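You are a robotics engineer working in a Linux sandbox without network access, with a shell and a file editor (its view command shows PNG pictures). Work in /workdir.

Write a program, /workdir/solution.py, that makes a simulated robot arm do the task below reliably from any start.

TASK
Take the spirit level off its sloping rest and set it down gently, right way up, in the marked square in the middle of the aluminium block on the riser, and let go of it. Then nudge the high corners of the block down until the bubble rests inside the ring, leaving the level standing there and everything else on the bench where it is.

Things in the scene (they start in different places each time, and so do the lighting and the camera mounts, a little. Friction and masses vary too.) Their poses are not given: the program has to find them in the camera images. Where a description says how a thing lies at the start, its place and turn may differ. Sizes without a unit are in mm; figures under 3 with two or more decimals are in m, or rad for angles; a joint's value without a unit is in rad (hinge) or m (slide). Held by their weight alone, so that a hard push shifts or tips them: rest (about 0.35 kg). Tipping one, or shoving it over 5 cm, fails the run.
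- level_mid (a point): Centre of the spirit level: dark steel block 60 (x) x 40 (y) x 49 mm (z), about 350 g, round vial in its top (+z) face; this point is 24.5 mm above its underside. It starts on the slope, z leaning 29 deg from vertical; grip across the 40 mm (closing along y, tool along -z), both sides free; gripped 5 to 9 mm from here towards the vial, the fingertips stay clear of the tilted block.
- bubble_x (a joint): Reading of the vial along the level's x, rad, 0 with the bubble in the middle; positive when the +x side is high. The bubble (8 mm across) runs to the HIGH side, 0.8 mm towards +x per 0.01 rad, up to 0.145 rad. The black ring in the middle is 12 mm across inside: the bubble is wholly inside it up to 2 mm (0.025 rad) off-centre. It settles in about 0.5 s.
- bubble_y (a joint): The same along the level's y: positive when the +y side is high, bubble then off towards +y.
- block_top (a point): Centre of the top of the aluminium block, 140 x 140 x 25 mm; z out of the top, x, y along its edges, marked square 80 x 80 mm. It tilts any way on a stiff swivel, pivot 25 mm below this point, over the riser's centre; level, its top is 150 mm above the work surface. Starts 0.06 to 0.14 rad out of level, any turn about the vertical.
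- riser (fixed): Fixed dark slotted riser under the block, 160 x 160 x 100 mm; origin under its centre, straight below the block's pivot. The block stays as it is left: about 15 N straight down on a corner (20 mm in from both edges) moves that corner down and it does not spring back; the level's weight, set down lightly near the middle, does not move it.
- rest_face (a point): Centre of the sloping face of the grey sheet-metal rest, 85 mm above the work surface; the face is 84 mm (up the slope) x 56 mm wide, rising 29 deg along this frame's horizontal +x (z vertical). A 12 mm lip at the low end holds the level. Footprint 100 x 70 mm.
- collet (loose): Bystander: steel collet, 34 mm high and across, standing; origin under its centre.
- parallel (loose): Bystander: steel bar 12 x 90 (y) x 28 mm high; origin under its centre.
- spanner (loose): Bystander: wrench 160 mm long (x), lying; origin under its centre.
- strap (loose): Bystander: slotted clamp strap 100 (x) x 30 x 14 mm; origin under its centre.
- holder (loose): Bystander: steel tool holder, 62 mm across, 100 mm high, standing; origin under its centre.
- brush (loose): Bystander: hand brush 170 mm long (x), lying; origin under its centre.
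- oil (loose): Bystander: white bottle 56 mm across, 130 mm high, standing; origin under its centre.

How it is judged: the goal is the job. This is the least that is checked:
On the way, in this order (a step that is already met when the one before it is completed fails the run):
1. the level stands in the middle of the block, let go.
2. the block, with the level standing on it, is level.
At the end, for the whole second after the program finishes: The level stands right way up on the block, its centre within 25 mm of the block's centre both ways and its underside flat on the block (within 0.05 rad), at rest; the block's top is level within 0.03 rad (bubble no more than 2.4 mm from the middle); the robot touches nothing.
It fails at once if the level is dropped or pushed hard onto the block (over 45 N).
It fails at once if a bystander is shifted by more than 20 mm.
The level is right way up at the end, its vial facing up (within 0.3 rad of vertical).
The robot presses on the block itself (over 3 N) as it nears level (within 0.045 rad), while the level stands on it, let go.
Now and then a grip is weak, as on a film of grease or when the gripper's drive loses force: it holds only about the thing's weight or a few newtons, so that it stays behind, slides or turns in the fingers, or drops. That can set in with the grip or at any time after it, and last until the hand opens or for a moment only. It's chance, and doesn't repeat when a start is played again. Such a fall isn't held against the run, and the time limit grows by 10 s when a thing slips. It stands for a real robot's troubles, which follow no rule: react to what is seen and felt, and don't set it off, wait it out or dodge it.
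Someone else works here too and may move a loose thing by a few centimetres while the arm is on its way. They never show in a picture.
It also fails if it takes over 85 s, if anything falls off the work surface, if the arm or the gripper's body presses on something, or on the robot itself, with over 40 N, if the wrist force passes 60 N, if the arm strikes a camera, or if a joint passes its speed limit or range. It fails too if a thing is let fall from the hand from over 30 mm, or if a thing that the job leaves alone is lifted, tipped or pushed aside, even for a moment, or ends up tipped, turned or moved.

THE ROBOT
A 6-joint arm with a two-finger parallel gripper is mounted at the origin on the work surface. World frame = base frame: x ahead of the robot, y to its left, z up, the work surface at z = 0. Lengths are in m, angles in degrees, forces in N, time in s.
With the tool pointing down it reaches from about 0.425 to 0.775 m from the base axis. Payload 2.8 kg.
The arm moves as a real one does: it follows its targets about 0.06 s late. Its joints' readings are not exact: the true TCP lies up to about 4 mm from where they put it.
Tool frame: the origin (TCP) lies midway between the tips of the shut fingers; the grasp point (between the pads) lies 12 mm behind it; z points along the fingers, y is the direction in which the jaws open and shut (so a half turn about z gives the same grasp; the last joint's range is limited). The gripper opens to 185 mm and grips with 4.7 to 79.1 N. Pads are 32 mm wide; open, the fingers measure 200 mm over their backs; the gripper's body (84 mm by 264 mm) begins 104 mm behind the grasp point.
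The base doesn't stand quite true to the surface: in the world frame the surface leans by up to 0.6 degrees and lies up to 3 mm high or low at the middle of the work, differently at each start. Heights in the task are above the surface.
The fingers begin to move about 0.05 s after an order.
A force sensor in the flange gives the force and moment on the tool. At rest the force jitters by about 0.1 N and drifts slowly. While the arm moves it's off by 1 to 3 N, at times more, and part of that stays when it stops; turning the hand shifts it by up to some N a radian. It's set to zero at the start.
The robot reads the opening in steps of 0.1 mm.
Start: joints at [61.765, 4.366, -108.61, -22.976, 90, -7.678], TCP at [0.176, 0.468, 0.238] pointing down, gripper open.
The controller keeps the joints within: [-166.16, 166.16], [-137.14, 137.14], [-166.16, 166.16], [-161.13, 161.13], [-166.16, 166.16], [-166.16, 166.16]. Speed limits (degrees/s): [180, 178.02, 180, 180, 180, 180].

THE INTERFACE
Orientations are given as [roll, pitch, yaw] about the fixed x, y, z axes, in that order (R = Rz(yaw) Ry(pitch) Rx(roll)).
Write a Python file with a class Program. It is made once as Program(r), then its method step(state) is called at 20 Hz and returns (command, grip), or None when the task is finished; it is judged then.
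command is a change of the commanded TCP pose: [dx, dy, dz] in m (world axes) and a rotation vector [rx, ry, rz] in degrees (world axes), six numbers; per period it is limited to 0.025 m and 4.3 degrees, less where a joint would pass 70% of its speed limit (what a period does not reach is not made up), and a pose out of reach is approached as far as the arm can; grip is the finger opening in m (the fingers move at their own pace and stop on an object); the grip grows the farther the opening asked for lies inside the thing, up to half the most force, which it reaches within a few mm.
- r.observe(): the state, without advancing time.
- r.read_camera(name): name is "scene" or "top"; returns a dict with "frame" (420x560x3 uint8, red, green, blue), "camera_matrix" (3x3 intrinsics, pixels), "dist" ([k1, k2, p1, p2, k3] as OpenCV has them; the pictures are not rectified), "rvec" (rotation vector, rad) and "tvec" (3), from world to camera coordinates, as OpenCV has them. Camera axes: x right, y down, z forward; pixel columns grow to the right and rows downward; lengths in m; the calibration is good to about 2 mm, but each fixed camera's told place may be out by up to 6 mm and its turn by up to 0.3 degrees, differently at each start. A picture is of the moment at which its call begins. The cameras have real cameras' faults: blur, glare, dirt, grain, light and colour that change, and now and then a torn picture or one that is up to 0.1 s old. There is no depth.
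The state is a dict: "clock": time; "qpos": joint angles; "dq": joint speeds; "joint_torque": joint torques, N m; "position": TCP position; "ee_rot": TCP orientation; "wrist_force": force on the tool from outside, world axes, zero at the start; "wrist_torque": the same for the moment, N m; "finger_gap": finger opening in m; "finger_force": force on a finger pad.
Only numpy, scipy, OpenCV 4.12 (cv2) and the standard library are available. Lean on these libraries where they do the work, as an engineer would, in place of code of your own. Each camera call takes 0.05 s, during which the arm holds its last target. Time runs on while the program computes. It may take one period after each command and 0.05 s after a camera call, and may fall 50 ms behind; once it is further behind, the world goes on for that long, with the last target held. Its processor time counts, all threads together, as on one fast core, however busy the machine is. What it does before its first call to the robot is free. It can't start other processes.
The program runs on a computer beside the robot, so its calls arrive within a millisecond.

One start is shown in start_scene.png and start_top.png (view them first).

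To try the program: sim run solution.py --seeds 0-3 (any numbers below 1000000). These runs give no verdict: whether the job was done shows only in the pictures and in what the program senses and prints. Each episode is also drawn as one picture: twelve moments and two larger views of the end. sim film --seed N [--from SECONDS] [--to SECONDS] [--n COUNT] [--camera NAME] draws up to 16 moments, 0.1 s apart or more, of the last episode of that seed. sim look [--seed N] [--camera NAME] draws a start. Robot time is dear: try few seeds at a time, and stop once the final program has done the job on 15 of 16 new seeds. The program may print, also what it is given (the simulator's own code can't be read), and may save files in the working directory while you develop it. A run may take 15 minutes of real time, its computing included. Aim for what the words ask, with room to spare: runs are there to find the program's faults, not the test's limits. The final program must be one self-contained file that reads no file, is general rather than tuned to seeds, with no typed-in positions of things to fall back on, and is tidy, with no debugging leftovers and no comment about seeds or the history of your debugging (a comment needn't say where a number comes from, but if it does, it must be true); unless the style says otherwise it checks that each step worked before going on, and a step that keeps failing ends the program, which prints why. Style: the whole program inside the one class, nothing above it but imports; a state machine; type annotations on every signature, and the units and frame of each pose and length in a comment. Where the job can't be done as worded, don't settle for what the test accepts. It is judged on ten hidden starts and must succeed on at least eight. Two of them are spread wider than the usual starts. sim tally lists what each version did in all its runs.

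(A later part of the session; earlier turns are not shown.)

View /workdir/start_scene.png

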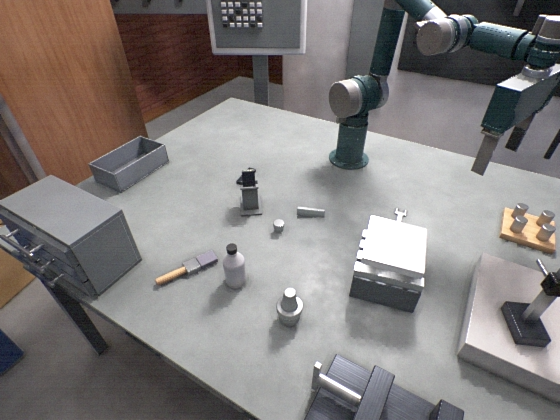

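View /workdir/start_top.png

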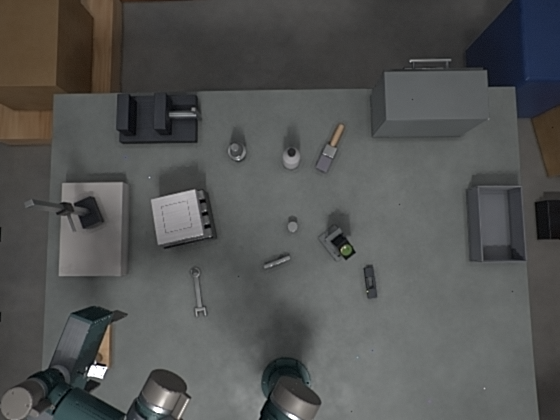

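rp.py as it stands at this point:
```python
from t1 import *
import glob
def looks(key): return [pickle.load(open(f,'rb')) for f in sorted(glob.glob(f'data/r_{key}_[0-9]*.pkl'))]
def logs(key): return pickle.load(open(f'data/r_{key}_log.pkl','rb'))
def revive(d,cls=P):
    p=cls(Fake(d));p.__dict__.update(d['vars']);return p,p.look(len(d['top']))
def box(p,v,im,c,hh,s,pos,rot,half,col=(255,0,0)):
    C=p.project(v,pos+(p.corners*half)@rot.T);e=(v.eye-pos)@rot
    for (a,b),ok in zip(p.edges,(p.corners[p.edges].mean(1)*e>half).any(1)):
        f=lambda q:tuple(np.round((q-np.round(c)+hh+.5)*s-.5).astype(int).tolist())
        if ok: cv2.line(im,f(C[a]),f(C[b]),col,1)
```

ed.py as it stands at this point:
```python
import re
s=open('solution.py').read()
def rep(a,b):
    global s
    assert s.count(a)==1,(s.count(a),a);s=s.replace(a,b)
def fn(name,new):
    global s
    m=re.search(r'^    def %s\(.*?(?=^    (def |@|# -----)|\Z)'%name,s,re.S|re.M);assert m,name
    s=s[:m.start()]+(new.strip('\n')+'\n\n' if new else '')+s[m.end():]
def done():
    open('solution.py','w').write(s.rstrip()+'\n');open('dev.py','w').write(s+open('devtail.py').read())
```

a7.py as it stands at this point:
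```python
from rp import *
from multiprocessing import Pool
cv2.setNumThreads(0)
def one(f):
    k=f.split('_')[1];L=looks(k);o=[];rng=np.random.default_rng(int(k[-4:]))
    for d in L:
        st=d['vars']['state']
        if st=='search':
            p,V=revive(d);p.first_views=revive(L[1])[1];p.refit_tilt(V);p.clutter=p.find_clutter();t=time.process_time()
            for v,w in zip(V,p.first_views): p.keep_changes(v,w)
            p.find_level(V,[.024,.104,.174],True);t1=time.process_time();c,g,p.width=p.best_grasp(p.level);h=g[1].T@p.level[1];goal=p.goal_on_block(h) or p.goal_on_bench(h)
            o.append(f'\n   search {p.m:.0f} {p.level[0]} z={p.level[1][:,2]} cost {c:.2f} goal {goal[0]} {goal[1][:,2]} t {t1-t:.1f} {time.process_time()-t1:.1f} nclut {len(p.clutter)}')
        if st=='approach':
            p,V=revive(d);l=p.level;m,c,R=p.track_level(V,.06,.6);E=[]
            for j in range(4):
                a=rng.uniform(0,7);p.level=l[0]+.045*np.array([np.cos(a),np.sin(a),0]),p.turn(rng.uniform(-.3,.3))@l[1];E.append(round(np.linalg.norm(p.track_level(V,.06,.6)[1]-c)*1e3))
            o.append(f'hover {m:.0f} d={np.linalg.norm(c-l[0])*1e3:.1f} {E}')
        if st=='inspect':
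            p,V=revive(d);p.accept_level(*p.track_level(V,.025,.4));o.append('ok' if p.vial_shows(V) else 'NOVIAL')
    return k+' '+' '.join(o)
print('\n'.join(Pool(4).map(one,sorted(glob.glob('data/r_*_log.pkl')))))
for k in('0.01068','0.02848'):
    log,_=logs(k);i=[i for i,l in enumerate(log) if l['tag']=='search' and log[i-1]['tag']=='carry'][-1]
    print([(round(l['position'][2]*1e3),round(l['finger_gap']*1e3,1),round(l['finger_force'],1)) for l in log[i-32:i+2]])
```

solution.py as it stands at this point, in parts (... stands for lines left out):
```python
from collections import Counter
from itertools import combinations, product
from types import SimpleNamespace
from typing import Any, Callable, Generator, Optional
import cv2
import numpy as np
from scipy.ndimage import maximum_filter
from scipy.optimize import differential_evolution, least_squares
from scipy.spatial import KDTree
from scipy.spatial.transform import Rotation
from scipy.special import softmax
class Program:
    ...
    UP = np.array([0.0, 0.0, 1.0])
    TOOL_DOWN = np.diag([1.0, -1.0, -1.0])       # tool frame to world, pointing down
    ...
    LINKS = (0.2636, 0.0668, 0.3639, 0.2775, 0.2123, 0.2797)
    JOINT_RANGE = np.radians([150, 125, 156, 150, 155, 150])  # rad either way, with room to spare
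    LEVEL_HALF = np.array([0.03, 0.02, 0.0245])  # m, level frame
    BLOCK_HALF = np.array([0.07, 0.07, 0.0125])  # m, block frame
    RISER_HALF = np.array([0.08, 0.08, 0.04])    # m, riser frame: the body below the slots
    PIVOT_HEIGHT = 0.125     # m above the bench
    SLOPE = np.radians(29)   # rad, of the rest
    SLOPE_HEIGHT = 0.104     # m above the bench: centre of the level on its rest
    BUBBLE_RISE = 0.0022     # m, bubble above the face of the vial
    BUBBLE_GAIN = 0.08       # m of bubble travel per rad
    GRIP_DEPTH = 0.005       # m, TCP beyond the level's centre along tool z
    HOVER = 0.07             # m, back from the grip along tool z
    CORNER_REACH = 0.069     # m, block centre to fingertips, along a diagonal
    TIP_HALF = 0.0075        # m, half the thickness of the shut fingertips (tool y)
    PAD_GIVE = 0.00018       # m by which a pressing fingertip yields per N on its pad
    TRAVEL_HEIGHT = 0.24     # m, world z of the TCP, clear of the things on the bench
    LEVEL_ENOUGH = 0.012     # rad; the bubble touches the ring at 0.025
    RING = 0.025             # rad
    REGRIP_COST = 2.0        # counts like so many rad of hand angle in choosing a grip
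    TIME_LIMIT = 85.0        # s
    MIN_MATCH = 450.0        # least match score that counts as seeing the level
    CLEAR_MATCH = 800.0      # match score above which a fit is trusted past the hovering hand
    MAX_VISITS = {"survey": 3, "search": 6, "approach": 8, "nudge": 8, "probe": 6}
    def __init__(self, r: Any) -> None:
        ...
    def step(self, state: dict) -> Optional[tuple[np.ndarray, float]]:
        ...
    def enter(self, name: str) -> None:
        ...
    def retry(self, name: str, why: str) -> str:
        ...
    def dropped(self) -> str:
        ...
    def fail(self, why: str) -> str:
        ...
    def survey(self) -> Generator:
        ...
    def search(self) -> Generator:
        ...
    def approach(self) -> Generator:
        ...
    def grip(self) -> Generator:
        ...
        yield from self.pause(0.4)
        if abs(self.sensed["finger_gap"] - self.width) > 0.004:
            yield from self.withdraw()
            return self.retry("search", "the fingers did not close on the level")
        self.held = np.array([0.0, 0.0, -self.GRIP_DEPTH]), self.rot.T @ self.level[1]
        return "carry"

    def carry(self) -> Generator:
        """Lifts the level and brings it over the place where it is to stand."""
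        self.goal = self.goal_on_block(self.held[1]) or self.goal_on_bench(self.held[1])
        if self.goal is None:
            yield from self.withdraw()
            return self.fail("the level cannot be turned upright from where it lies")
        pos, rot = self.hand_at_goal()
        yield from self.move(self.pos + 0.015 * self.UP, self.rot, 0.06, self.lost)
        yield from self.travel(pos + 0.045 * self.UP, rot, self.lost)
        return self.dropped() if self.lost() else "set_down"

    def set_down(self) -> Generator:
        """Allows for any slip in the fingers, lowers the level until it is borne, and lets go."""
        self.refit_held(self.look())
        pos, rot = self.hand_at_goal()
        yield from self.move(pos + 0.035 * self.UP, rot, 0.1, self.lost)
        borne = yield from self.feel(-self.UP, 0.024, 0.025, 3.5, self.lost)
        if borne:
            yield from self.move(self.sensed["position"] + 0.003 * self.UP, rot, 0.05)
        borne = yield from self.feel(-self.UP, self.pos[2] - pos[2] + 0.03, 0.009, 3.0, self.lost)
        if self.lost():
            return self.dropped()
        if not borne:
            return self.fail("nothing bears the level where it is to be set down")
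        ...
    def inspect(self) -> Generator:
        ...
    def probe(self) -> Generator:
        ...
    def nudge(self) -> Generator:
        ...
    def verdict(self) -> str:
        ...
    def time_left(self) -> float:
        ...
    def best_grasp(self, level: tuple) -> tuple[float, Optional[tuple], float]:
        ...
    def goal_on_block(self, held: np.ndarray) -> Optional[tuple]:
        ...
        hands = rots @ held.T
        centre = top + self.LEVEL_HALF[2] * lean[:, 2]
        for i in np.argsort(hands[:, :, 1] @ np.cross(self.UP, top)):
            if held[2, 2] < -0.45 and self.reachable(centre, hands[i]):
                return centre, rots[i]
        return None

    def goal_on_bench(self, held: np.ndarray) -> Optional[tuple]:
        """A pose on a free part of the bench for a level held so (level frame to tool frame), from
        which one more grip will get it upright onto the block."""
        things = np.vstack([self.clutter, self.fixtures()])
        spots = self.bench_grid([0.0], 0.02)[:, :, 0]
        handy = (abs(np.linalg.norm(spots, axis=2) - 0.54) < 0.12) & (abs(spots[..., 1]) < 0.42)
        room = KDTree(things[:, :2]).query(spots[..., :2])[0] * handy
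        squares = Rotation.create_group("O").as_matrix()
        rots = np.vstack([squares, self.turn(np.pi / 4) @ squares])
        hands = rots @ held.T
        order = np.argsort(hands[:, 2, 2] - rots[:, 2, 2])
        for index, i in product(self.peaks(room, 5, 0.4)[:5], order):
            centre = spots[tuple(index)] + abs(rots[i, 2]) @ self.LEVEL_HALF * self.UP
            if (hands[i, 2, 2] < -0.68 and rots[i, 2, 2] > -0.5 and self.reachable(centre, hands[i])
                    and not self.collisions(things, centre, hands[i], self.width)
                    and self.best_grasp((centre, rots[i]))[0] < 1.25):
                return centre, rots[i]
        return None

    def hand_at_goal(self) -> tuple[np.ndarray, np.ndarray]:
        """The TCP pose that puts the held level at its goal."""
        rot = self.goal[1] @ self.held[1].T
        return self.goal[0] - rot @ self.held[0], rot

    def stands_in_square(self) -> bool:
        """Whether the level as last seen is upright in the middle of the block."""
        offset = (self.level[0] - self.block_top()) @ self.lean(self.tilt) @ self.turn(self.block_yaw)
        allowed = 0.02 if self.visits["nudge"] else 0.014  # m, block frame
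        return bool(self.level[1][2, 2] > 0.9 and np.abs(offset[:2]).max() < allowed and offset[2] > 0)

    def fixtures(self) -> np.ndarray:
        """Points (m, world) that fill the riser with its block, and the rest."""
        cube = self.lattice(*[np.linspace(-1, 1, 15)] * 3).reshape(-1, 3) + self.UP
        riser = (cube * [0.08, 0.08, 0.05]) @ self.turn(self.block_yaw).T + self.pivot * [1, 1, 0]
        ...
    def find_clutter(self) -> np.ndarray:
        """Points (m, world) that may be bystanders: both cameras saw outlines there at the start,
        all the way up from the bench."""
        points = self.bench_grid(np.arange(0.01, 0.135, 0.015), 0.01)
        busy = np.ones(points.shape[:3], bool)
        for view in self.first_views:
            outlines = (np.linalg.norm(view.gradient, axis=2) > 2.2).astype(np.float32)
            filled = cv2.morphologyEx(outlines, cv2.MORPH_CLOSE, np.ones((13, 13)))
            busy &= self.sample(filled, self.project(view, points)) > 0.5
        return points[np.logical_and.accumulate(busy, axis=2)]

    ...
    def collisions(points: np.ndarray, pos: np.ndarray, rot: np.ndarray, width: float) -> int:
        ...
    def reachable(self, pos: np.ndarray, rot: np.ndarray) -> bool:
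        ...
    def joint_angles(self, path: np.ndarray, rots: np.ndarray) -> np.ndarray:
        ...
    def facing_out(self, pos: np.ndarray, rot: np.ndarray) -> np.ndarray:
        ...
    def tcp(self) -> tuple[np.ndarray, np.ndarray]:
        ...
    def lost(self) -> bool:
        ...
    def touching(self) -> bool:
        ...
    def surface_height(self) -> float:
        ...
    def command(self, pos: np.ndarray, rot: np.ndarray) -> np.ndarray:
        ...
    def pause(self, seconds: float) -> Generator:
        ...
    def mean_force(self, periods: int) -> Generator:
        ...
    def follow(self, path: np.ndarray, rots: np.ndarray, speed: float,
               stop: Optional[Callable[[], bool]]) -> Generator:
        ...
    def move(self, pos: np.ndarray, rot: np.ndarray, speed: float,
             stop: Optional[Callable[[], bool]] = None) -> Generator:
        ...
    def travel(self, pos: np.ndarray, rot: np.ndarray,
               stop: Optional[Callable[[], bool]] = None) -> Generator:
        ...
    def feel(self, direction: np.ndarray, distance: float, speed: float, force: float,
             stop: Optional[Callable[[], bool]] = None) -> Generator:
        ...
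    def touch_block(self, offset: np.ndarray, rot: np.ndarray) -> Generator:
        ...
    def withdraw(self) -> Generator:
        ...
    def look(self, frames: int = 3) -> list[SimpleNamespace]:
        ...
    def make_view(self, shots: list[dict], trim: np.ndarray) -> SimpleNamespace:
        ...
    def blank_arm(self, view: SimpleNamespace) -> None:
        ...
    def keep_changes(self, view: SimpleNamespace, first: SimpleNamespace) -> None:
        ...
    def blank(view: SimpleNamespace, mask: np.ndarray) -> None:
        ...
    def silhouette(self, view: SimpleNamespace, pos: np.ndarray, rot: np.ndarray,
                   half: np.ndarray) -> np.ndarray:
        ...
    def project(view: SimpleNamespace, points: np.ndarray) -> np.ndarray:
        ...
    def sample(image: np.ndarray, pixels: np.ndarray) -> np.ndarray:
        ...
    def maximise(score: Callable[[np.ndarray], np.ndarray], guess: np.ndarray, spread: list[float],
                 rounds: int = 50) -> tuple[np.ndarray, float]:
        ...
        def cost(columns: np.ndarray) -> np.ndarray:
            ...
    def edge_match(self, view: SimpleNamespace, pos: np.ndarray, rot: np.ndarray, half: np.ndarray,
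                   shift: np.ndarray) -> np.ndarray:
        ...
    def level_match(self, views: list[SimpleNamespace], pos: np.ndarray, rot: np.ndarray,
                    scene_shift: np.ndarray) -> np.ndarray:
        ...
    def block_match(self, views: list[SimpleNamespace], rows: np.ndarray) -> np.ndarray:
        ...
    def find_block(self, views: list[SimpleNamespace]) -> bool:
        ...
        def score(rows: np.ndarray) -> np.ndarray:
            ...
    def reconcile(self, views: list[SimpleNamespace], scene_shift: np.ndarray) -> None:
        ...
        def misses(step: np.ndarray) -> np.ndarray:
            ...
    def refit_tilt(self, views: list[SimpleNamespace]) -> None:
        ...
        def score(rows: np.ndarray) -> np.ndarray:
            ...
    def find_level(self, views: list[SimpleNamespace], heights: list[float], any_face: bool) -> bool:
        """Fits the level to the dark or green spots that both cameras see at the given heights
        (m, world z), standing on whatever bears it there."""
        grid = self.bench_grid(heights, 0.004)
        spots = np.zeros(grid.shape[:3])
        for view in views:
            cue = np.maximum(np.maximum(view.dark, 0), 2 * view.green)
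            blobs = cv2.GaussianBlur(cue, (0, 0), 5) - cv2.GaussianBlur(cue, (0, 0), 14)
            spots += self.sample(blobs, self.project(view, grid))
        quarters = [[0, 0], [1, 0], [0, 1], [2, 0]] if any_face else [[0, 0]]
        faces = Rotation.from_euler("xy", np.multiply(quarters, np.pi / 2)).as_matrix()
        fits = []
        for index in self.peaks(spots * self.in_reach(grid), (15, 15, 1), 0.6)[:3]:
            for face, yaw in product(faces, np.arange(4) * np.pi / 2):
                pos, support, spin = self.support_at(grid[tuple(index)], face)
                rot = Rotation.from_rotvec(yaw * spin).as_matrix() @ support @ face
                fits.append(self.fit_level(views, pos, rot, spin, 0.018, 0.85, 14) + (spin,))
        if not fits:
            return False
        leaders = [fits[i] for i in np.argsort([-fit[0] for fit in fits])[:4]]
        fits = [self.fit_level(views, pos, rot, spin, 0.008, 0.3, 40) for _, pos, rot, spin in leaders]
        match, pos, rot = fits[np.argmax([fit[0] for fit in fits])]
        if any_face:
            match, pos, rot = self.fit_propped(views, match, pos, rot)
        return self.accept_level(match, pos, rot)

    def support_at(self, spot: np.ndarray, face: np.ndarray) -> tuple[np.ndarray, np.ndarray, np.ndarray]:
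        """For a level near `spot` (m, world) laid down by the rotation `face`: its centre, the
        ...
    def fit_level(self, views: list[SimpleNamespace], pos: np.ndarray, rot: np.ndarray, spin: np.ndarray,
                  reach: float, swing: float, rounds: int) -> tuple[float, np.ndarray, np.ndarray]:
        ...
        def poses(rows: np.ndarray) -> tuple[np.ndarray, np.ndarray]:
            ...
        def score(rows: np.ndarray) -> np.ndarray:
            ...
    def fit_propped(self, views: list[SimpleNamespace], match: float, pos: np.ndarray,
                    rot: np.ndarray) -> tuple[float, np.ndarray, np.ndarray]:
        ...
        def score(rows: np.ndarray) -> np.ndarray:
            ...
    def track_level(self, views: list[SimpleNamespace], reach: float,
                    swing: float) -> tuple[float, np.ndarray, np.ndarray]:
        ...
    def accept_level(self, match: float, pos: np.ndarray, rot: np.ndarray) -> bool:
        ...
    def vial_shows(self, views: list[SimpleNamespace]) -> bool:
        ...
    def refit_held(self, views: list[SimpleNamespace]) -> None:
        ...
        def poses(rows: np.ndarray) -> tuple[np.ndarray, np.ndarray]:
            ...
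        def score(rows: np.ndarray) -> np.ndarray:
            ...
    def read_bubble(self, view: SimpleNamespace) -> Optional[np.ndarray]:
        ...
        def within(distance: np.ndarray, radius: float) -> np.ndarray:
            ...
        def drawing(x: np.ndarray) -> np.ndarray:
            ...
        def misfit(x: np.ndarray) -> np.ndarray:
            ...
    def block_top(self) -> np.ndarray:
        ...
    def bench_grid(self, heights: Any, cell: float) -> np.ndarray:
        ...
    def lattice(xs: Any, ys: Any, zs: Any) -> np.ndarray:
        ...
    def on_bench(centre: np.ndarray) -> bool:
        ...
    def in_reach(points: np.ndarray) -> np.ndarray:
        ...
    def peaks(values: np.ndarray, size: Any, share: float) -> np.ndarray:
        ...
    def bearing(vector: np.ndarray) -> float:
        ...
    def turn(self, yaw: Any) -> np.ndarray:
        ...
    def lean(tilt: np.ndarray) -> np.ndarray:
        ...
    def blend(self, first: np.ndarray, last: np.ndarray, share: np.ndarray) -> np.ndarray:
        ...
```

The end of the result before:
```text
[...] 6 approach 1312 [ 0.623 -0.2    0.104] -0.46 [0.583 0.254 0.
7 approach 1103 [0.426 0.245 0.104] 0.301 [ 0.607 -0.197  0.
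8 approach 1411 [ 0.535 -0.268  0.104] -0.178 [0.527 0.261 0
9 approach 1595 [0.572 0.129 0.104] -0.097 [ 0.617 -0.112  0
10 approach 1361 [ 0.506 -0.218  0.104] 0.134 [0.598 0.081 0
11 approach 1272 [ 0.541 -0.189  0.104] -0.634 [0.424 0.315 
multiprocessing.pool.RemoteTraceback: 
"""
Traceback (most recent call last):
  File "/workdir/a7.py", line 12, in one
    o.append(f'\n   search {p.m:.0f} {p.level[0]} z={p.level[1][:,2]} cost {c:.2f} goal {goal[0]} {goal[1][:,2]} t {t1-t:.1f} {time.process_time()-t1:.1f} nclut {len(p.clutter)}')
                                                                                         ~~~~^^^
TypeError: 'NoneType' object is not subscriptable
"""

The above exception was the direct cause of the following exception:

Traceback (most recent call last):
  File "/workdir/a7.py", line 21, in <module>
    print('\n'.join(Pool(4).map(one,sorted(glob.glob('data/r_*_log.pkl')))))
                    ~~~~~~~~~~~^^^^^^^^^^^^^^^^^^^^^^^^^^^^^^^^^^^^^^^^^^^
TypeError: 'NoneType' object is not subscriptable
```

```bash
cd /workdir; sed -i 's/goal {goal\[0\]} {goal\[1\]\[:,2\]}/goal {goal and (goal[0],goal[1][:,2])}/' a7.py; OMP_NUM_THREADS=1 python3 a7.py
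cat > a8.py <<'E'
from rp import *
o=[]
for k in '0.00969 0.01553 0.02514 0.00294 0.02240 0.00102'.split():
    L=looks(k);p,V=revive(L[1]);p.first_views=V;C=p.find_clutter();im=cv2.resize(V[0].rgb,None,fx=2,fy=2)
    for c in C[np.argsort(C[:,2])]:
        cv2.circle(im,tuple((2*p.project(V[0],c*[1,1,0])).astype(int).tolist()),2,(c[2]*1900,0,255-c[2]*1900),-1)
    o.append(im[200:640,270:850])
save('fit',grid(o,3))
E
python3 a8.py
```

View /workdir/pics/fit.png

```text
0.00062 hover 1087 d=4.3 [0, 0, 0, 0] ok ok ok
0.00102 hover 1511 d=0.4 [1, 0, 0, 0] ok ok ok ok ok
0.00134 hover 1182 d=0.7 [0, 0, 0, 0] ok ok ok ok
0.00148 hover 1243 d=0.4 [0, 0, 0, 0] ok ok
0.00152 hover 1282 d=1.5 [0, 1, 0, 0] ok ok
0.00294 hover 1386 d=1.4 [0, 0, 0, 0] 
   search 1105 [ 0.516 -0.148  0.025] z=[0. 0. 1.] cost 0.82 goal (array([ 0.436, -0.26 ,  0.174]), array([-0.07 ,  0.054,  0.996])) t 1.4 0.0 nclut 4321 hover 639 d=5.8 [2, 2, 0, 0] ok ok ok
0.00403 hover 1097 d=0.4 [3, 0, 3, 0] ok ok ok ok ok
0.00580 hover 1107 d=0.5 [0, 0, 0, 0] ok ok ok ok
0.00767 hover 900 d=0.9 [0, 0, 0, 1] ok ok ok ok
0.00923 hover 1281 d=0.6 [0, 0, 0, 0] ok ok
0.00969 hover 945 d=2.3 [0, 0, 0, 0] 
   search 937 [ 0.586 -0.07   0.02 ] z=[-0.741  0.671  0.   ] cost 3.87 goal (array([ 0.12, -0.42,  0.02]), array([ 0.707, -0.707,  0.   ])) t 1.9 0.0 nclut 3542 hover 571 d=4.0 [1, 1, 0, 1] 
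   search 952 [0.597 0.137 0.02 ] z=[0.976 0.218 0.   ] cost 3.48 goal (array([ 0.12, -0.42,  0.02]), array([ 0.707, -0.707,  0.   ])) t 1.8 0.0 nclut 3542 hover 673 d=3.4 [1, 1, 2, 1] 
   search 908 [0.607 0.14  0.02 ] z=[-0.975 -0.224  0.   ] cost 3.84 goal (array([ 0.12, -0.42,  0.02]), array([ 0.707, -0.707,  0.   ])) t 2.0 0.0 nclut 3542 hover 689 d=4.8 [1, 1, 1, 0] 
   search 800 [0.611 0.141 0.025] z=[-0. -0. -1.] cost 4.75 goal None t 1.5 0.0 nclut 3542 hover 690 d=5.1 [0, 2, 1, 2] 
   search 954 [0.604 0.139 0.02 ] z=[0.985 0.175 0.   ] cost 3.61 goal (array([ 0.12, -0.42,  0.02]), array([ 0.707, -0.707,  0.   ])) t 2.1 0.0 nclut 3542 hover 682 d=2.6 [1, 3, 3, 3]
0.01068 hover 1225 d=0.5 [0, 1, 0, 0] 
   search 1270 [ 0.583 -0.101  0.104] z=[-0.484  0.032  0.875] cost 0.00 goal (array([0.453, 0.206, 0.174]), array([-0.062,  0.026,  0.998])) t 1.5 0.0 nclut 4354 hover 1259 d=2.1 [0, 0, 0, 0] ok ok
0.01170 hover 1252 d=0.9 [0, 0, 0, 0] ok ok ok
0.01257 hover 1225 d=0.2 [0, 0, 0, 0] ok ok ok ok
0.01328 hover 1394 d=0.3 [0, 0, 0, 0] ok ok ok ok ok ok ok ok
0.01348 hover 1252 d=0.2 [0, 0, 0, 0] ok ok ok ok
0.01402 hover 1056 d=1.4 [0, 0, 0, 0] ok ok ok
0.01553 hover 1222 d=1.4 [0, 0, 1, 0] 
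   search 1295 [0.709 0.141 0.025] z=[0. 0. 1.] cost 0.40 goal (array([0.59 , 0.283, 0.174]), array([ 0.032, -0.081,  0.996])) t 1.5 0.0 nclut 4025 hover 701 d=6.7 [1, 1, 1, 0] ok ok ok
0.01685 hover 1351 d=0.5 [0, 0, 0, 0] ok ok
0.01713 hover 1341 d=2.7 [0, 0, 0, 0] ok ok ok ok ok
0.01943 hover 1435 d=0.2 [0, 0, 0, 0] ok ok ok
0.02011 hover 1328 d=3.5 [3, 0, 0, 0] ok ok ok
0.02068 hover 1086 d=1.1 [1, 0, 0, 1] ok ok ok ok
0.02240 hover 1168 d=0.3 [0, 0, 0, 0] 
   search 1093 [0.643 0.021 0.03 ] z=[ 0.374 -0.928  0.   ] cost 1.15 goal (array([0.508, 0.331, 0.174]), array([ 0.013, -0.086,  0.996])) t 1.4 0.0 nclut 5279 hover 1080 d=1.3 [0, 0, 0, 0] ok ok
0.02514 hover 1298 d=1.1 [0, 0, 0, 0] 
   search 1346 [ 0.656 -0.061  0.025] z=[0. 0. 1.] cost 0.69 goal (array([ 0.649, -0.192,  0.174]), array([ 0.007, -0.052,  0.999])) t 1.0 0.0 nclut 4583 hover 899 d=8.0 [2, 0, 0, 4] ok ok
0.02604 hover 1224 d=0.5 [0, 0, 0, 0] ok ok
0.02795 hover 1015 d=1.8 [0, 0, 0, 0] ok ok ok
0.02840 hover 1188 d=0.4 [0, 0, 0, 0] ok ok ok ok ok
0.02848 hover 1087 d=0.7 [0, 0, 0, 0] 
   search 1311 [0.458 0.256 0.104] z=[-0.466 -0.134  0.875] cost 0.00 goal (array([ 0.481, -0.283,  0.174]), array([-0.049, -0.087,  0.995])) t 1.6 0.0 nclut 5482 hover 976 d=0.5 [1, 0, 0, 0] 
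   search 1341 [0.46  0.256 0.104] z=[-0.466 -0.133  0.875] cost 0.00 goal (array([ 0.481, -0.283,  0.174]), array([-0.05 , -0.09 ,  0.995])) t 1.8 0.0 nclut 5482 hover 993 d=0.3 [0, 0, 0, 0] ok ok ok
0.03928 hover 1298 d=1.3 [0, 0, 0, 0] ok ok ok ok ok
[(101, 44.2, 0.5), (101, 44.1, 0.5), (101, 40.1, 20.4), (101, 40.0, 39.2), (101, 40.0, 39.2), (101, 40.0, 39.2), (101, 39.9, 39.4), (101, 40.0, 11.0), (101, 40.0, 9.1), (101, 40.0, 8.9), (101, 40.0, 8.9), (102, 40.0, 8.8), (103, 40.0, 8.8), (105, 40.0, 8.8), (107, 40.0, 8.8), (110, 40.0, 8.8), (112, 40.0, 8.8), (114, 40.0, 8.8), (116, 40.0, 8.8), (116, 40.0, 8.8), (116, 40.0, 8.8), (117, 40.0, 8.8), (122, 40.0, 8.8), (130, 39.8, 8.8), (142, 32.8, 0.0), (159, 29.7, 0.0), (173, 28.6, 0.0), (174, 28.2, 0.0), (171, 28.1, 0.0), (168, 28.0, 0.0), (166, 28.0, 0.0), (165, 28.0, 0.0), (165, 28.0, 0.0), (165, 28.0, 0.0)]
[(101, 39.9, 39.4), (101, 39.9, 39.4), (101, 39.9, 39.4), (101, 39.9, 36.5), (101, 39.9, 34.0), (101, 39.9, 33.7), (101, 39.9, 33.6), (101, 39.9, 33.6), (101, 39.9, 33.6), (102, 39.9, 33.6), (103, 39.9, 33.6), (104, 39.9, 33.6), (107, 39.9, 33.6), (109, 39.9, 33.6), (112, 39.9, 33.6), (114, 39.9, 33.6), (116, 39.9, 33.6), (116, 39.9, 33.6), (117, 39.9, 33.6), (117, 39.9, 33.6), (120, 39.9, 33.6), (127, 39.8, 33.6), (136, 39.6, 33.6), (148, 38.5, 33.4), (164, 31.9, 0.0), (182, 29.3, 0.0), (195, 28.4, 0.0), (195, 28.1, 0.0), (191, 28.1, 0.0), (187, 28.0, 0.0), (185, 28.0, 0.0), (184, 28.0, 0.0), (184, 28.0, 0.0), (184, 28.0, 0.0)]
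```

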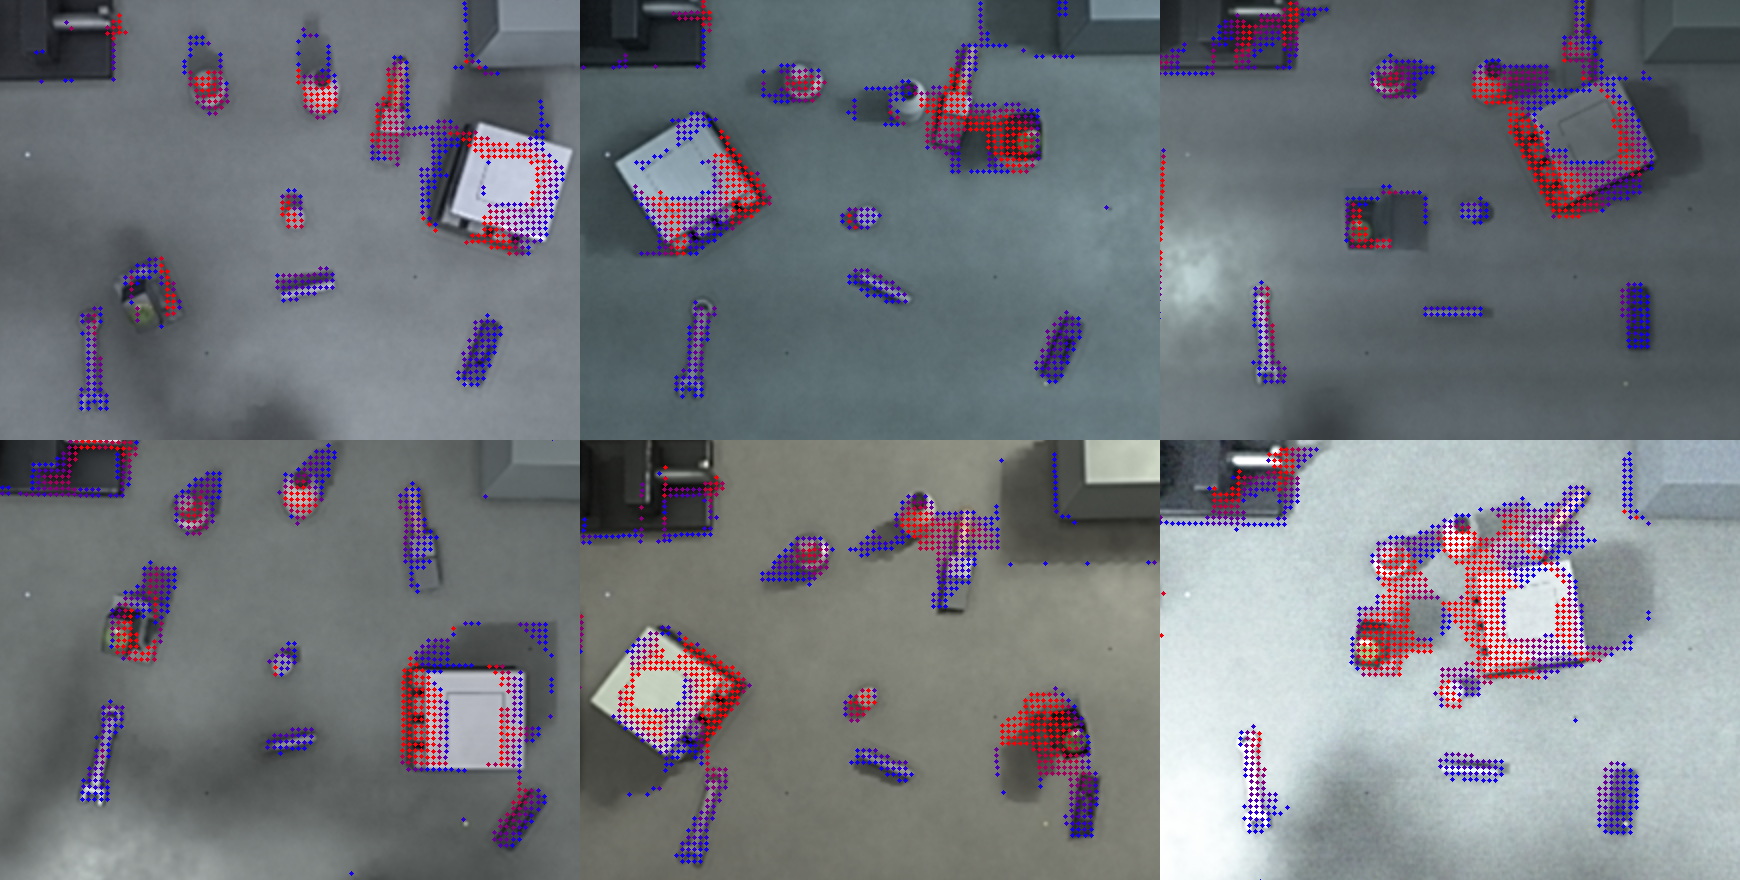

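```bash
cd /workdir; cat > e5.py <<'E'
from ed import *
rep('> 2.2).astype','> 1.9).astype')
fn('goal_on_bench','''
    def goal_on_bench(self, held: np.ndarray) -> Optional[tuple]:
        """A pose on a free part of the bench for a level held so (level frame to tool frame), in
        which the cameras can tell where the vial is and the next grip is as good as can be."""
        things = np.vstack([self.clutter, self.fixtures()])
        spots = self.bench_grid([0.0], 0.02)[:, :, 0]
        handy = (abs(np.linalg.norm(spots, axis=2) - 0.54) < 0.12) & (abs(spots[..., 1]) < 0.8 * spots[..., 0])
        room = KDTree(things[:, :2]).query(spots[..., :2])[0] * handy
        squares = Rotation.create_group("O").as_matrix()
        rots = np.vstack([squares, self.turn(np.pi / 4) @ squares])
        hands = rots @ held.T
        best, least = None, np.inf
        for index, i in product(self.peaks(room, 3, 0.4)[:6], np.argsort(hands[:, 2, 2] - rots[:, 2, 2])):
            centre = spots[tuple(index)] + abs(rots[i, 2]) @ self.LEVEL_HALF * self.UP
            if (hands[i, 2, 2] < -0.68 and self.vial_end_in_view(centre, rots[i])
                    and self.reachable(centre, hands[i])
                    and not self.collisions(things, centre, hands[i], self.width)):
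                cost = self.best_grasp((centre, rots[i]))[0]
                if cost < least:
                    best, least = (centre, rots[i]), cost
                if cost < 1.25:
                    break
        return best

    def vial_end_in_view(self, pos: np.ndarray, rot: np.ndarray) -> bool:
        """Whether a camera has a fair view of the top or the underside of the level at a pose."""
        rays = np.array([view.eye - pos for view in self.first_views])
        return bool((abs(rays @ rot[:, 2]) > 0.3 * np.linalg.norm(rays, axis=1)).any())
''')
fn('carry','''
    def carry(self) -> Generator:
        """Lifts the level and brings it over the block, or over the bench if it needs another grip."""
        self.goal = self.goal_on_block(self.held[1])
        if self.goal is None or not self.vial_end_in_view(*self.level):
            self.goal = self.goal_on_bench(self.held[1])
        if self.goal is None:
            yield from self.withdraw()
            return self.fail("there is no room to turn the level upright")
        start = self.pos
        yield from self.move(start + 0.015 * self.UP, self.rot, 0.06, self.lost)
        if self.sensed["finger_force"] < self.FIRM_GRIP and not self.lost():
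            yield from self.feel(-self.UP, self.pos[2] - start[2], 0.025, 8.0)
            yield from self.withdraw()
            return self.retry("approach", "the grip is weak")
        pos, rot = self.hand_at_goal()
        yield from self.travel(pos + 0.045 * self.UP, rot, self.lost)
        return self.dropped() if self.lost() else "set_down"
''')
rep('''    HOVER =''','''    FIRM_GRIP = 20.0         # N on a pad; a sound grip gives about twice that
    HOVER =''')
rep('''        if any_face:
            match, pos, rot = self.fit_propped(views, match, pos, rot)
''','''        if any_face:
            # The box looks alike after a half turn about any of its axes, but for the vial.
            twins = rot @ Rotation.create_group("D2").as_matrix()
            fits = [self.fit_level(views, pos, twin, self.UP, 0.004, 0.1, 15) for twin in twins]
            match, pos, rot = self.fit_propped(views, *fits[np.argmax([fit[0] for fit in fits])])
''')
rep('[-fit[0] for fit in fits])[:4]]','[-fit[0] for fit in fits])[:8 if any_face else 4]]')
done()
E
python3 e5.py;  OMP_NUM_THREADS=1 python3 a7.py | grep search; cat dev.py droptail.py > drop.py; sim run drop.py --seeds 35-42 | grep -v -e 'inspect level' -e expected -e Gimbal -e drawn -e 'if not'
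```

```text
   search 1104 [ 0.516 -0.147  0.025] z=[0. 0. 1.] cost 0.79 goal (array([ 0.436, -0.26 ,  0.174]), array([-0.07 ,  0.054,  0.996])) t 1.8 0.0 nclut 6171 hover 639 d=5.8 [2, 2, 0, 0] ok ok ok
   search 937 [ 0.586 -0.07   0.02 ] z=[-0.743  0.669  0.   ] cost 3.87 goal (array([0.56, 0.34, 0.02]), array([ 0.707, -0.707,  0.   ])) t 2.2 0.1 nclut 5628 hover 571 d=4.0 [1, 1, 0, 1] 
   search 952 [0.597 0.137 0.02 ] z=[0.975 0.221 0.   ] cost 3.48 goal (array([0.56, 0.34, 0.02]), array([ 0.707, -0.707,  0.   ])) t 2.4 0.1 nclut 5628 hover 673 d=3.4 [1, 1, 2, 1] 
   search 939 [0.607 0.14  0.02 ] z=[ 0.974  0.226 -0.   ] cost 3.61 goal (array([0.56, 0.34, 0.02]), array([ 0.707, -0.707,  0.   ])) t 2.4 0.1 nclut 5628 hover 689 d=4.8 [1, 1, 1, 0] 
   search 799 [0.611 0.141 0.025] z=[-0. -0. -1.] cost 4.75 goal (array([0.62 , 0.2  , 0.025]), array([ 0.,  0., -1.])) t 1.9 0.3 nclut 5628 hover 690 d=5.1 [0, 2, 1, 2] 
   search 954 [0.603 0.139 0.02 ] z=[0.984 0.18  0.   ] cost 3.61 goal (array([0.56, 0.34, 0.02]), array([ 0.707, -0.707,  0.   ])) t 2.3 0.1 nclut 5628 hover 682 d=2.6 [1, 3, 3, 3]
   search 1269 [ 0.583 -0.101  0.104] z=[-0.484  0.032  0.875] cost 0.00 goal (array([0.453, 0.206, 0.174]), array([-0.062,  0.026,  0.998])) t 1.7 0.0 nclut 5013 hover 1259 d=2.1 [0, 0, 0, 0] ok ok
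   search 1294 [0.709 0.141 0.025] z=[0. 0. 1.] cost 0.40 goal (array([0.59 , 0.283, 0.174]), array([ 0.032, -0.081,  0.996])) t 1.7 0.0 nclut 5142 hover 701 d=6.7 [1, 1, 1, 0] ok ok ok
   search 1092 [0.643 0.021 0.03 ] z=[ 0.377 -0.926  0.   ] cost 1.25 goal (array([0.508, 0.331, 0.174]), array([ 0.013, -0.086,  0.996])) t 1.8 0.0 nclut 6393 hover 1080 d=1.3 [0, 0, 0, 0] ok ok
   search 1344 [ 0.656 -0.061  0.025] z=[0. 0. 1.] cost 0.89 goal (array([ 0.649, -0.192,  0.174]), array([ 0.007, -0.052,  0.999])) t 1.4 0.0 nclut 5857 hover 899 d=8.0 [2, 0, 0, 4] ok ok
   search 1312 [0.459 0.256 0.104] z=[-0.466 -0.134  0.875] cost 0.00 goal (array([ 0.481, -0.283,  0.174]), array([-0.049, -0.087,  0.995])) t 1.8 0.0 nclut 8043 hover 976 d=0.5 [1, 0, 0, 0] 
   search 1341 [0.461 0.256 0.104] z=[-0.466 -0.134  0.875] cost 0.00 goal (array([ 0.481, -0.283,  0.174]), array([-0.05 , -0.09 ,  0.995])) t 1.7 0.0 nclut 8043 hover 993 d=0.3 [0, 0, 0, 0] ok ok ok
seed 35: ran (70.66 s, 7.11 s of it while the program computed)
  peaks (forces smoothed over 0.04 s; joint_speed as a share of its limit): {'wrist_N': 20.44, 'joint_speed': 0.56}
  printed:
    key 0.00969
       survey level 1141 [0.4185 0.2224 0.104 ] [  0. -29.  21.] off 
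    DROP 0.84 [ 0.6067 -0.2132  0.24  ]
    10.2 s: the level slipped out of the fingers; next: search
       search level 967 [ 0.6195 -0.095   0.02  ] [ 90.    0.  -64.2] off 
    29.8 s: the level was put on the bench for a better grip; next: search
       search level 987 [0.5613 0.3379 0.02  ] [90.   0.  45.8] off 
    69.4 s: done: the block is 0.011 rad out of level
    TOUCH [0.0099 0.0014] fused [ 0.0108 -0.003 ]
    approach@0.1 grip@5.5 carry@7.2 search@10.2 approach@13.4 grip@20.7 carry@22.3 set_down@26.2 search@29.8 approach@32.0 grip@39.6 carry@41.2 set_down@44.8 inspect@49.7 nudge@51.4 inspect@58.2 probe@59.8 done@69.4
seed 36: ran (87.97 s, 5.52 s of it while the program computed)
  peaks (forces smoothed over 0.04 s; joint_speed as a share of its limit): {'wrist_N': 21.71, 'joint_speed': 0.54}
  printed:
    key 0.03563
       survey level 1174 [ 0.5176 -0.1476  0.104 ] [  0.  -29.   10.5] off 
    DROP 0.93 [0.5027 0.1463 0.24  ]
    10.5 s: the level slipped out of the fingers; next: search
       search level 1416 [0.4923 0.1669 0.1732] [  -0.6    4.2 -123.9] off 
    TOUCH [-0.0346 -0.007 ] fused [-0.0219 -0.007 ]
    85.8 s: done: the block is 0.015 rad out of level
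    approach@0.1 grip@6.3 carry@8.1 search@10.5 approach@12.1 grip@17.6 carry@19.3 set_down@20.6 inspect@24.6 nudge@25.7 inspect@31.5 nudge@32.9 inspect@38.0 probe@39.6 nudge@47.2 inspect@51.1 nudge@52.6 inspect@57.7 nudge@59.2 inspect@64.4 nudge@66.0 inspect@71.0 nudge@72.5 inspect@77.7 nudge@79.3 inspect@84.3 done@85.8
seed 37: ran (44.62 s, 3.27 s of it while the program computed)
  peaks (forces smoothed over 0.04 s; joint_speed as a share of its limit): {'wrist_N': 23.65, 'joint_speed': 0.53}
  printed:
    key 0.00672
       survey level 1386 [0.5018 0.2892 0.104 ] [  0. -29.  14.] off 
    DROP 0.3 [0.5348 0.2165 0.24  ]
    8.9 s: the level slipped out of the fingers; next: search
       search level 1448 [0.6051 0.0975 0.0245] [  0.    0.  -93.7] off 
    43.3 s: done: the block is 0.009 rad out of level
    TOUCH [ 0.0043 -0.0106] fused [ 0.004  -0.0078]
    approach@0.1 grip@5.4 carry@7.1 search@8.9 approach@11.0 grip@16.7 carry@18.3 set_down@21.2 inspect@25.1 nudge@26.3 inspect@32.7 probe@34.5 done@43.3
seed 38: ran (60.66 s, 4.76 s of it while the program computed)
  peaks (forces smoothed over 0.04 s; joint_speed as a share of its limit): {'wrist_N': 27.76, 'joint_speed': 0.6}
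  printed:
    key 0.02624
       survey level 1204 [ 0.4515 -0.3053  0.104 ] [ -0.  -29.  -23.8] off 
    DROP 0.63 [0.5372 0.0235 0.24  ]
    11.2 s: the level slipped out of the fingers; next: search
       search level 996 [0.5869 0.1254 0.03  ] [38.7 90.   0. ] off 
    TOUCH [0.0142 0.0021] fused [0.012  0.0043]
    58.6 s: done: the block is 0.012 rad out of level
    approach@0.1 grip@6.8 carry@8.6 search@11.2 approach@12.9 grip@20.2 carry@21.8 set_down@24.4 inspect@29.2 nudge@31.2 inspect@37.5 probe@38.9 nudge@46.9 inspect@50.5 nudge@52.1 inspect@57.0 done@58.6
seed 39: ran (62.29 s, 4.99 s of it while the program computed)
  peaks (forces smoothed over 0.04 s; joint_speed as a share of its limit): {'wrist_N': 20.92, 'joint_speed': 0.55}
  printed:
    key 0.01433
       survey level 1178 [0.4206 0.1153 0.104 ] [  0.  -29.    7.4] off 
    DROP 0.59 [ 0.5415 -0.0407  0.24  ]
    9.5 s: the level slipped out of the fingers; next: search
       search level 1075 [ 0.6304 -0.0787  0.0245] [  0.    0.  -12.4] off 
    TOUCH [0.0115 0.0113] fused [0.0124 0.0023]
    60.2 s: done: the block is 0.010 rad out of level
    approach@0.1 grip@5.5 carry@7.3 search@9.5 approach@12.0 grip@19.4 carry@20.8 set_down@23.3 inspect@27.5 nudge@30.1 inspect@36.6 nudge@38.9 inspect@44.0 probe@45.3 nudge@53.6 inspect@57.9 done@60.2
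seed 40: ran (24.62 s, 9.02 s of it while the program computed)
  peaks (forces smoothed over 0.04 s; joint_speed as a share of its limit): {'wrist_N': 6.09, 'joint_speed': 0.54}
  printed:
    key 0.00284
       survey level 1416 [0.4859 0.1261 0.104 ] [  0.  -29.   -9.4] off 
    DROP 0.51 [ 0.5535 -0.0124  0.24  ]
    9.7 s: the level slipped out of the fingers; next: search
       search level 1085 [ 0.6015 -0.0634  0.02  ] [-90.   -0.   70.3] off 
    12.2 s: there is no room to grip the level; next: search
       search level 1088 [ 0.6014 -0.0636  0.02  ] [-90.   0.  70.] off 
    14.1 s: there is no room to grip the level; next: search
       search level 1100 [ 0.6015 -0.064   0.02  ] [  90.     0.  -110.1] off 
    15.9 s: there is no room to grip the level; next: search
       search level 1091 [ 0.6012 -0.0635  0.02  ] [  90.     0.  -109.9] off 
    17.8 s: there is no room to grip the level; next: search
       search level 1092 [ 0.6011 -0.0634  0.02  ] [-90.   0.  70.] off 
    19.7 s: there is no room to grip the level; next: search
       search level 1096 [ 0.6017 -0.0637  0.02  ] [-90.  -0.  70.] off 
    21.6 s: there is no room to grip the level; next: search
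    21.6 s: stopped: search was tried 6 times; there is no room to grip the level
    approach@0.1 grip@5.8 carry@7.6 search@9.7 approach@12.2 search@12.2 approach@14.1 search@14.1 approach@15.9 search@15.9 approach@17.8 search@17.8 approach@19.7 search@19.7 approach@21.6 search@21.6
seed 41: ran (52.76 s, 3.31 s of it while the program computed)
  peaks (forces smoothed over 0.04 s; joint_speed as a share of its limit): {'wrist_N': 20.75, 'joint_speed': 0.57}
  printed:
    key 0.00361
       survey level 1053 [ 0.5067 -0.241   0.104 ] [  0.  -29.   16.5] off 
    DROP 0.1 [ 0.509  -0.2403  0.1811]
    9.9 s: the level slipped out of the fingers; next: search
       search level 1017 [ 0.5105 -0.2386  0.104 ] [ -0.  -29.   16.2] off 
    51.5 s: done: the block is 0.002 rad out of level
    TOUCH [-0.0071  0.0015] fused [-0.0011  0.0015]
    approach@0.1 grip@6.5 carry@8.3 search@9.9 approach@12.9 grip@19.1 carry@20.9 set_down@23.6 inspect@27.3 nudge@28.5 inspect@34.6 nudge@36.4 inspect@40.8 probe@42.2 done@51.5
seed 42: ran (46.88 s, 4.13 s of it while the program computed)
  peaks (forces smoothed over 0.04 s; joint_speed as a share of its limit): {'wrist_N': 23.26, 'joint_speed': 0.55}
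  printed:
    key 0.03463
       survey level 1101 [ 0.442  -0.1134  0.104 ] [  0.  -29.   -2.8] off 
    DROP 0.13 [ 0.4434 -0.1089  0.1471]
    9.5 s: the level slipped out of the fingers; next: search
       search level 1065 [ 0.4367 -0.1115  0.104 ] [  0.  -29.   -2.6] off 
    45.6 s: done: the block is 0.003 rad out of level
    TOUCH [-0.0016  0.0013] fused [0.0023 0.0026]
    approach@0.1 grip@6.1 carry@8.0 search@9.5 approach@12.3 grip@19.5 carry@21.4 set_down@23.9 inspect@28.1 nudge@29.6 inspect@35.7 probe@37.8 done@45.6
8 run
```

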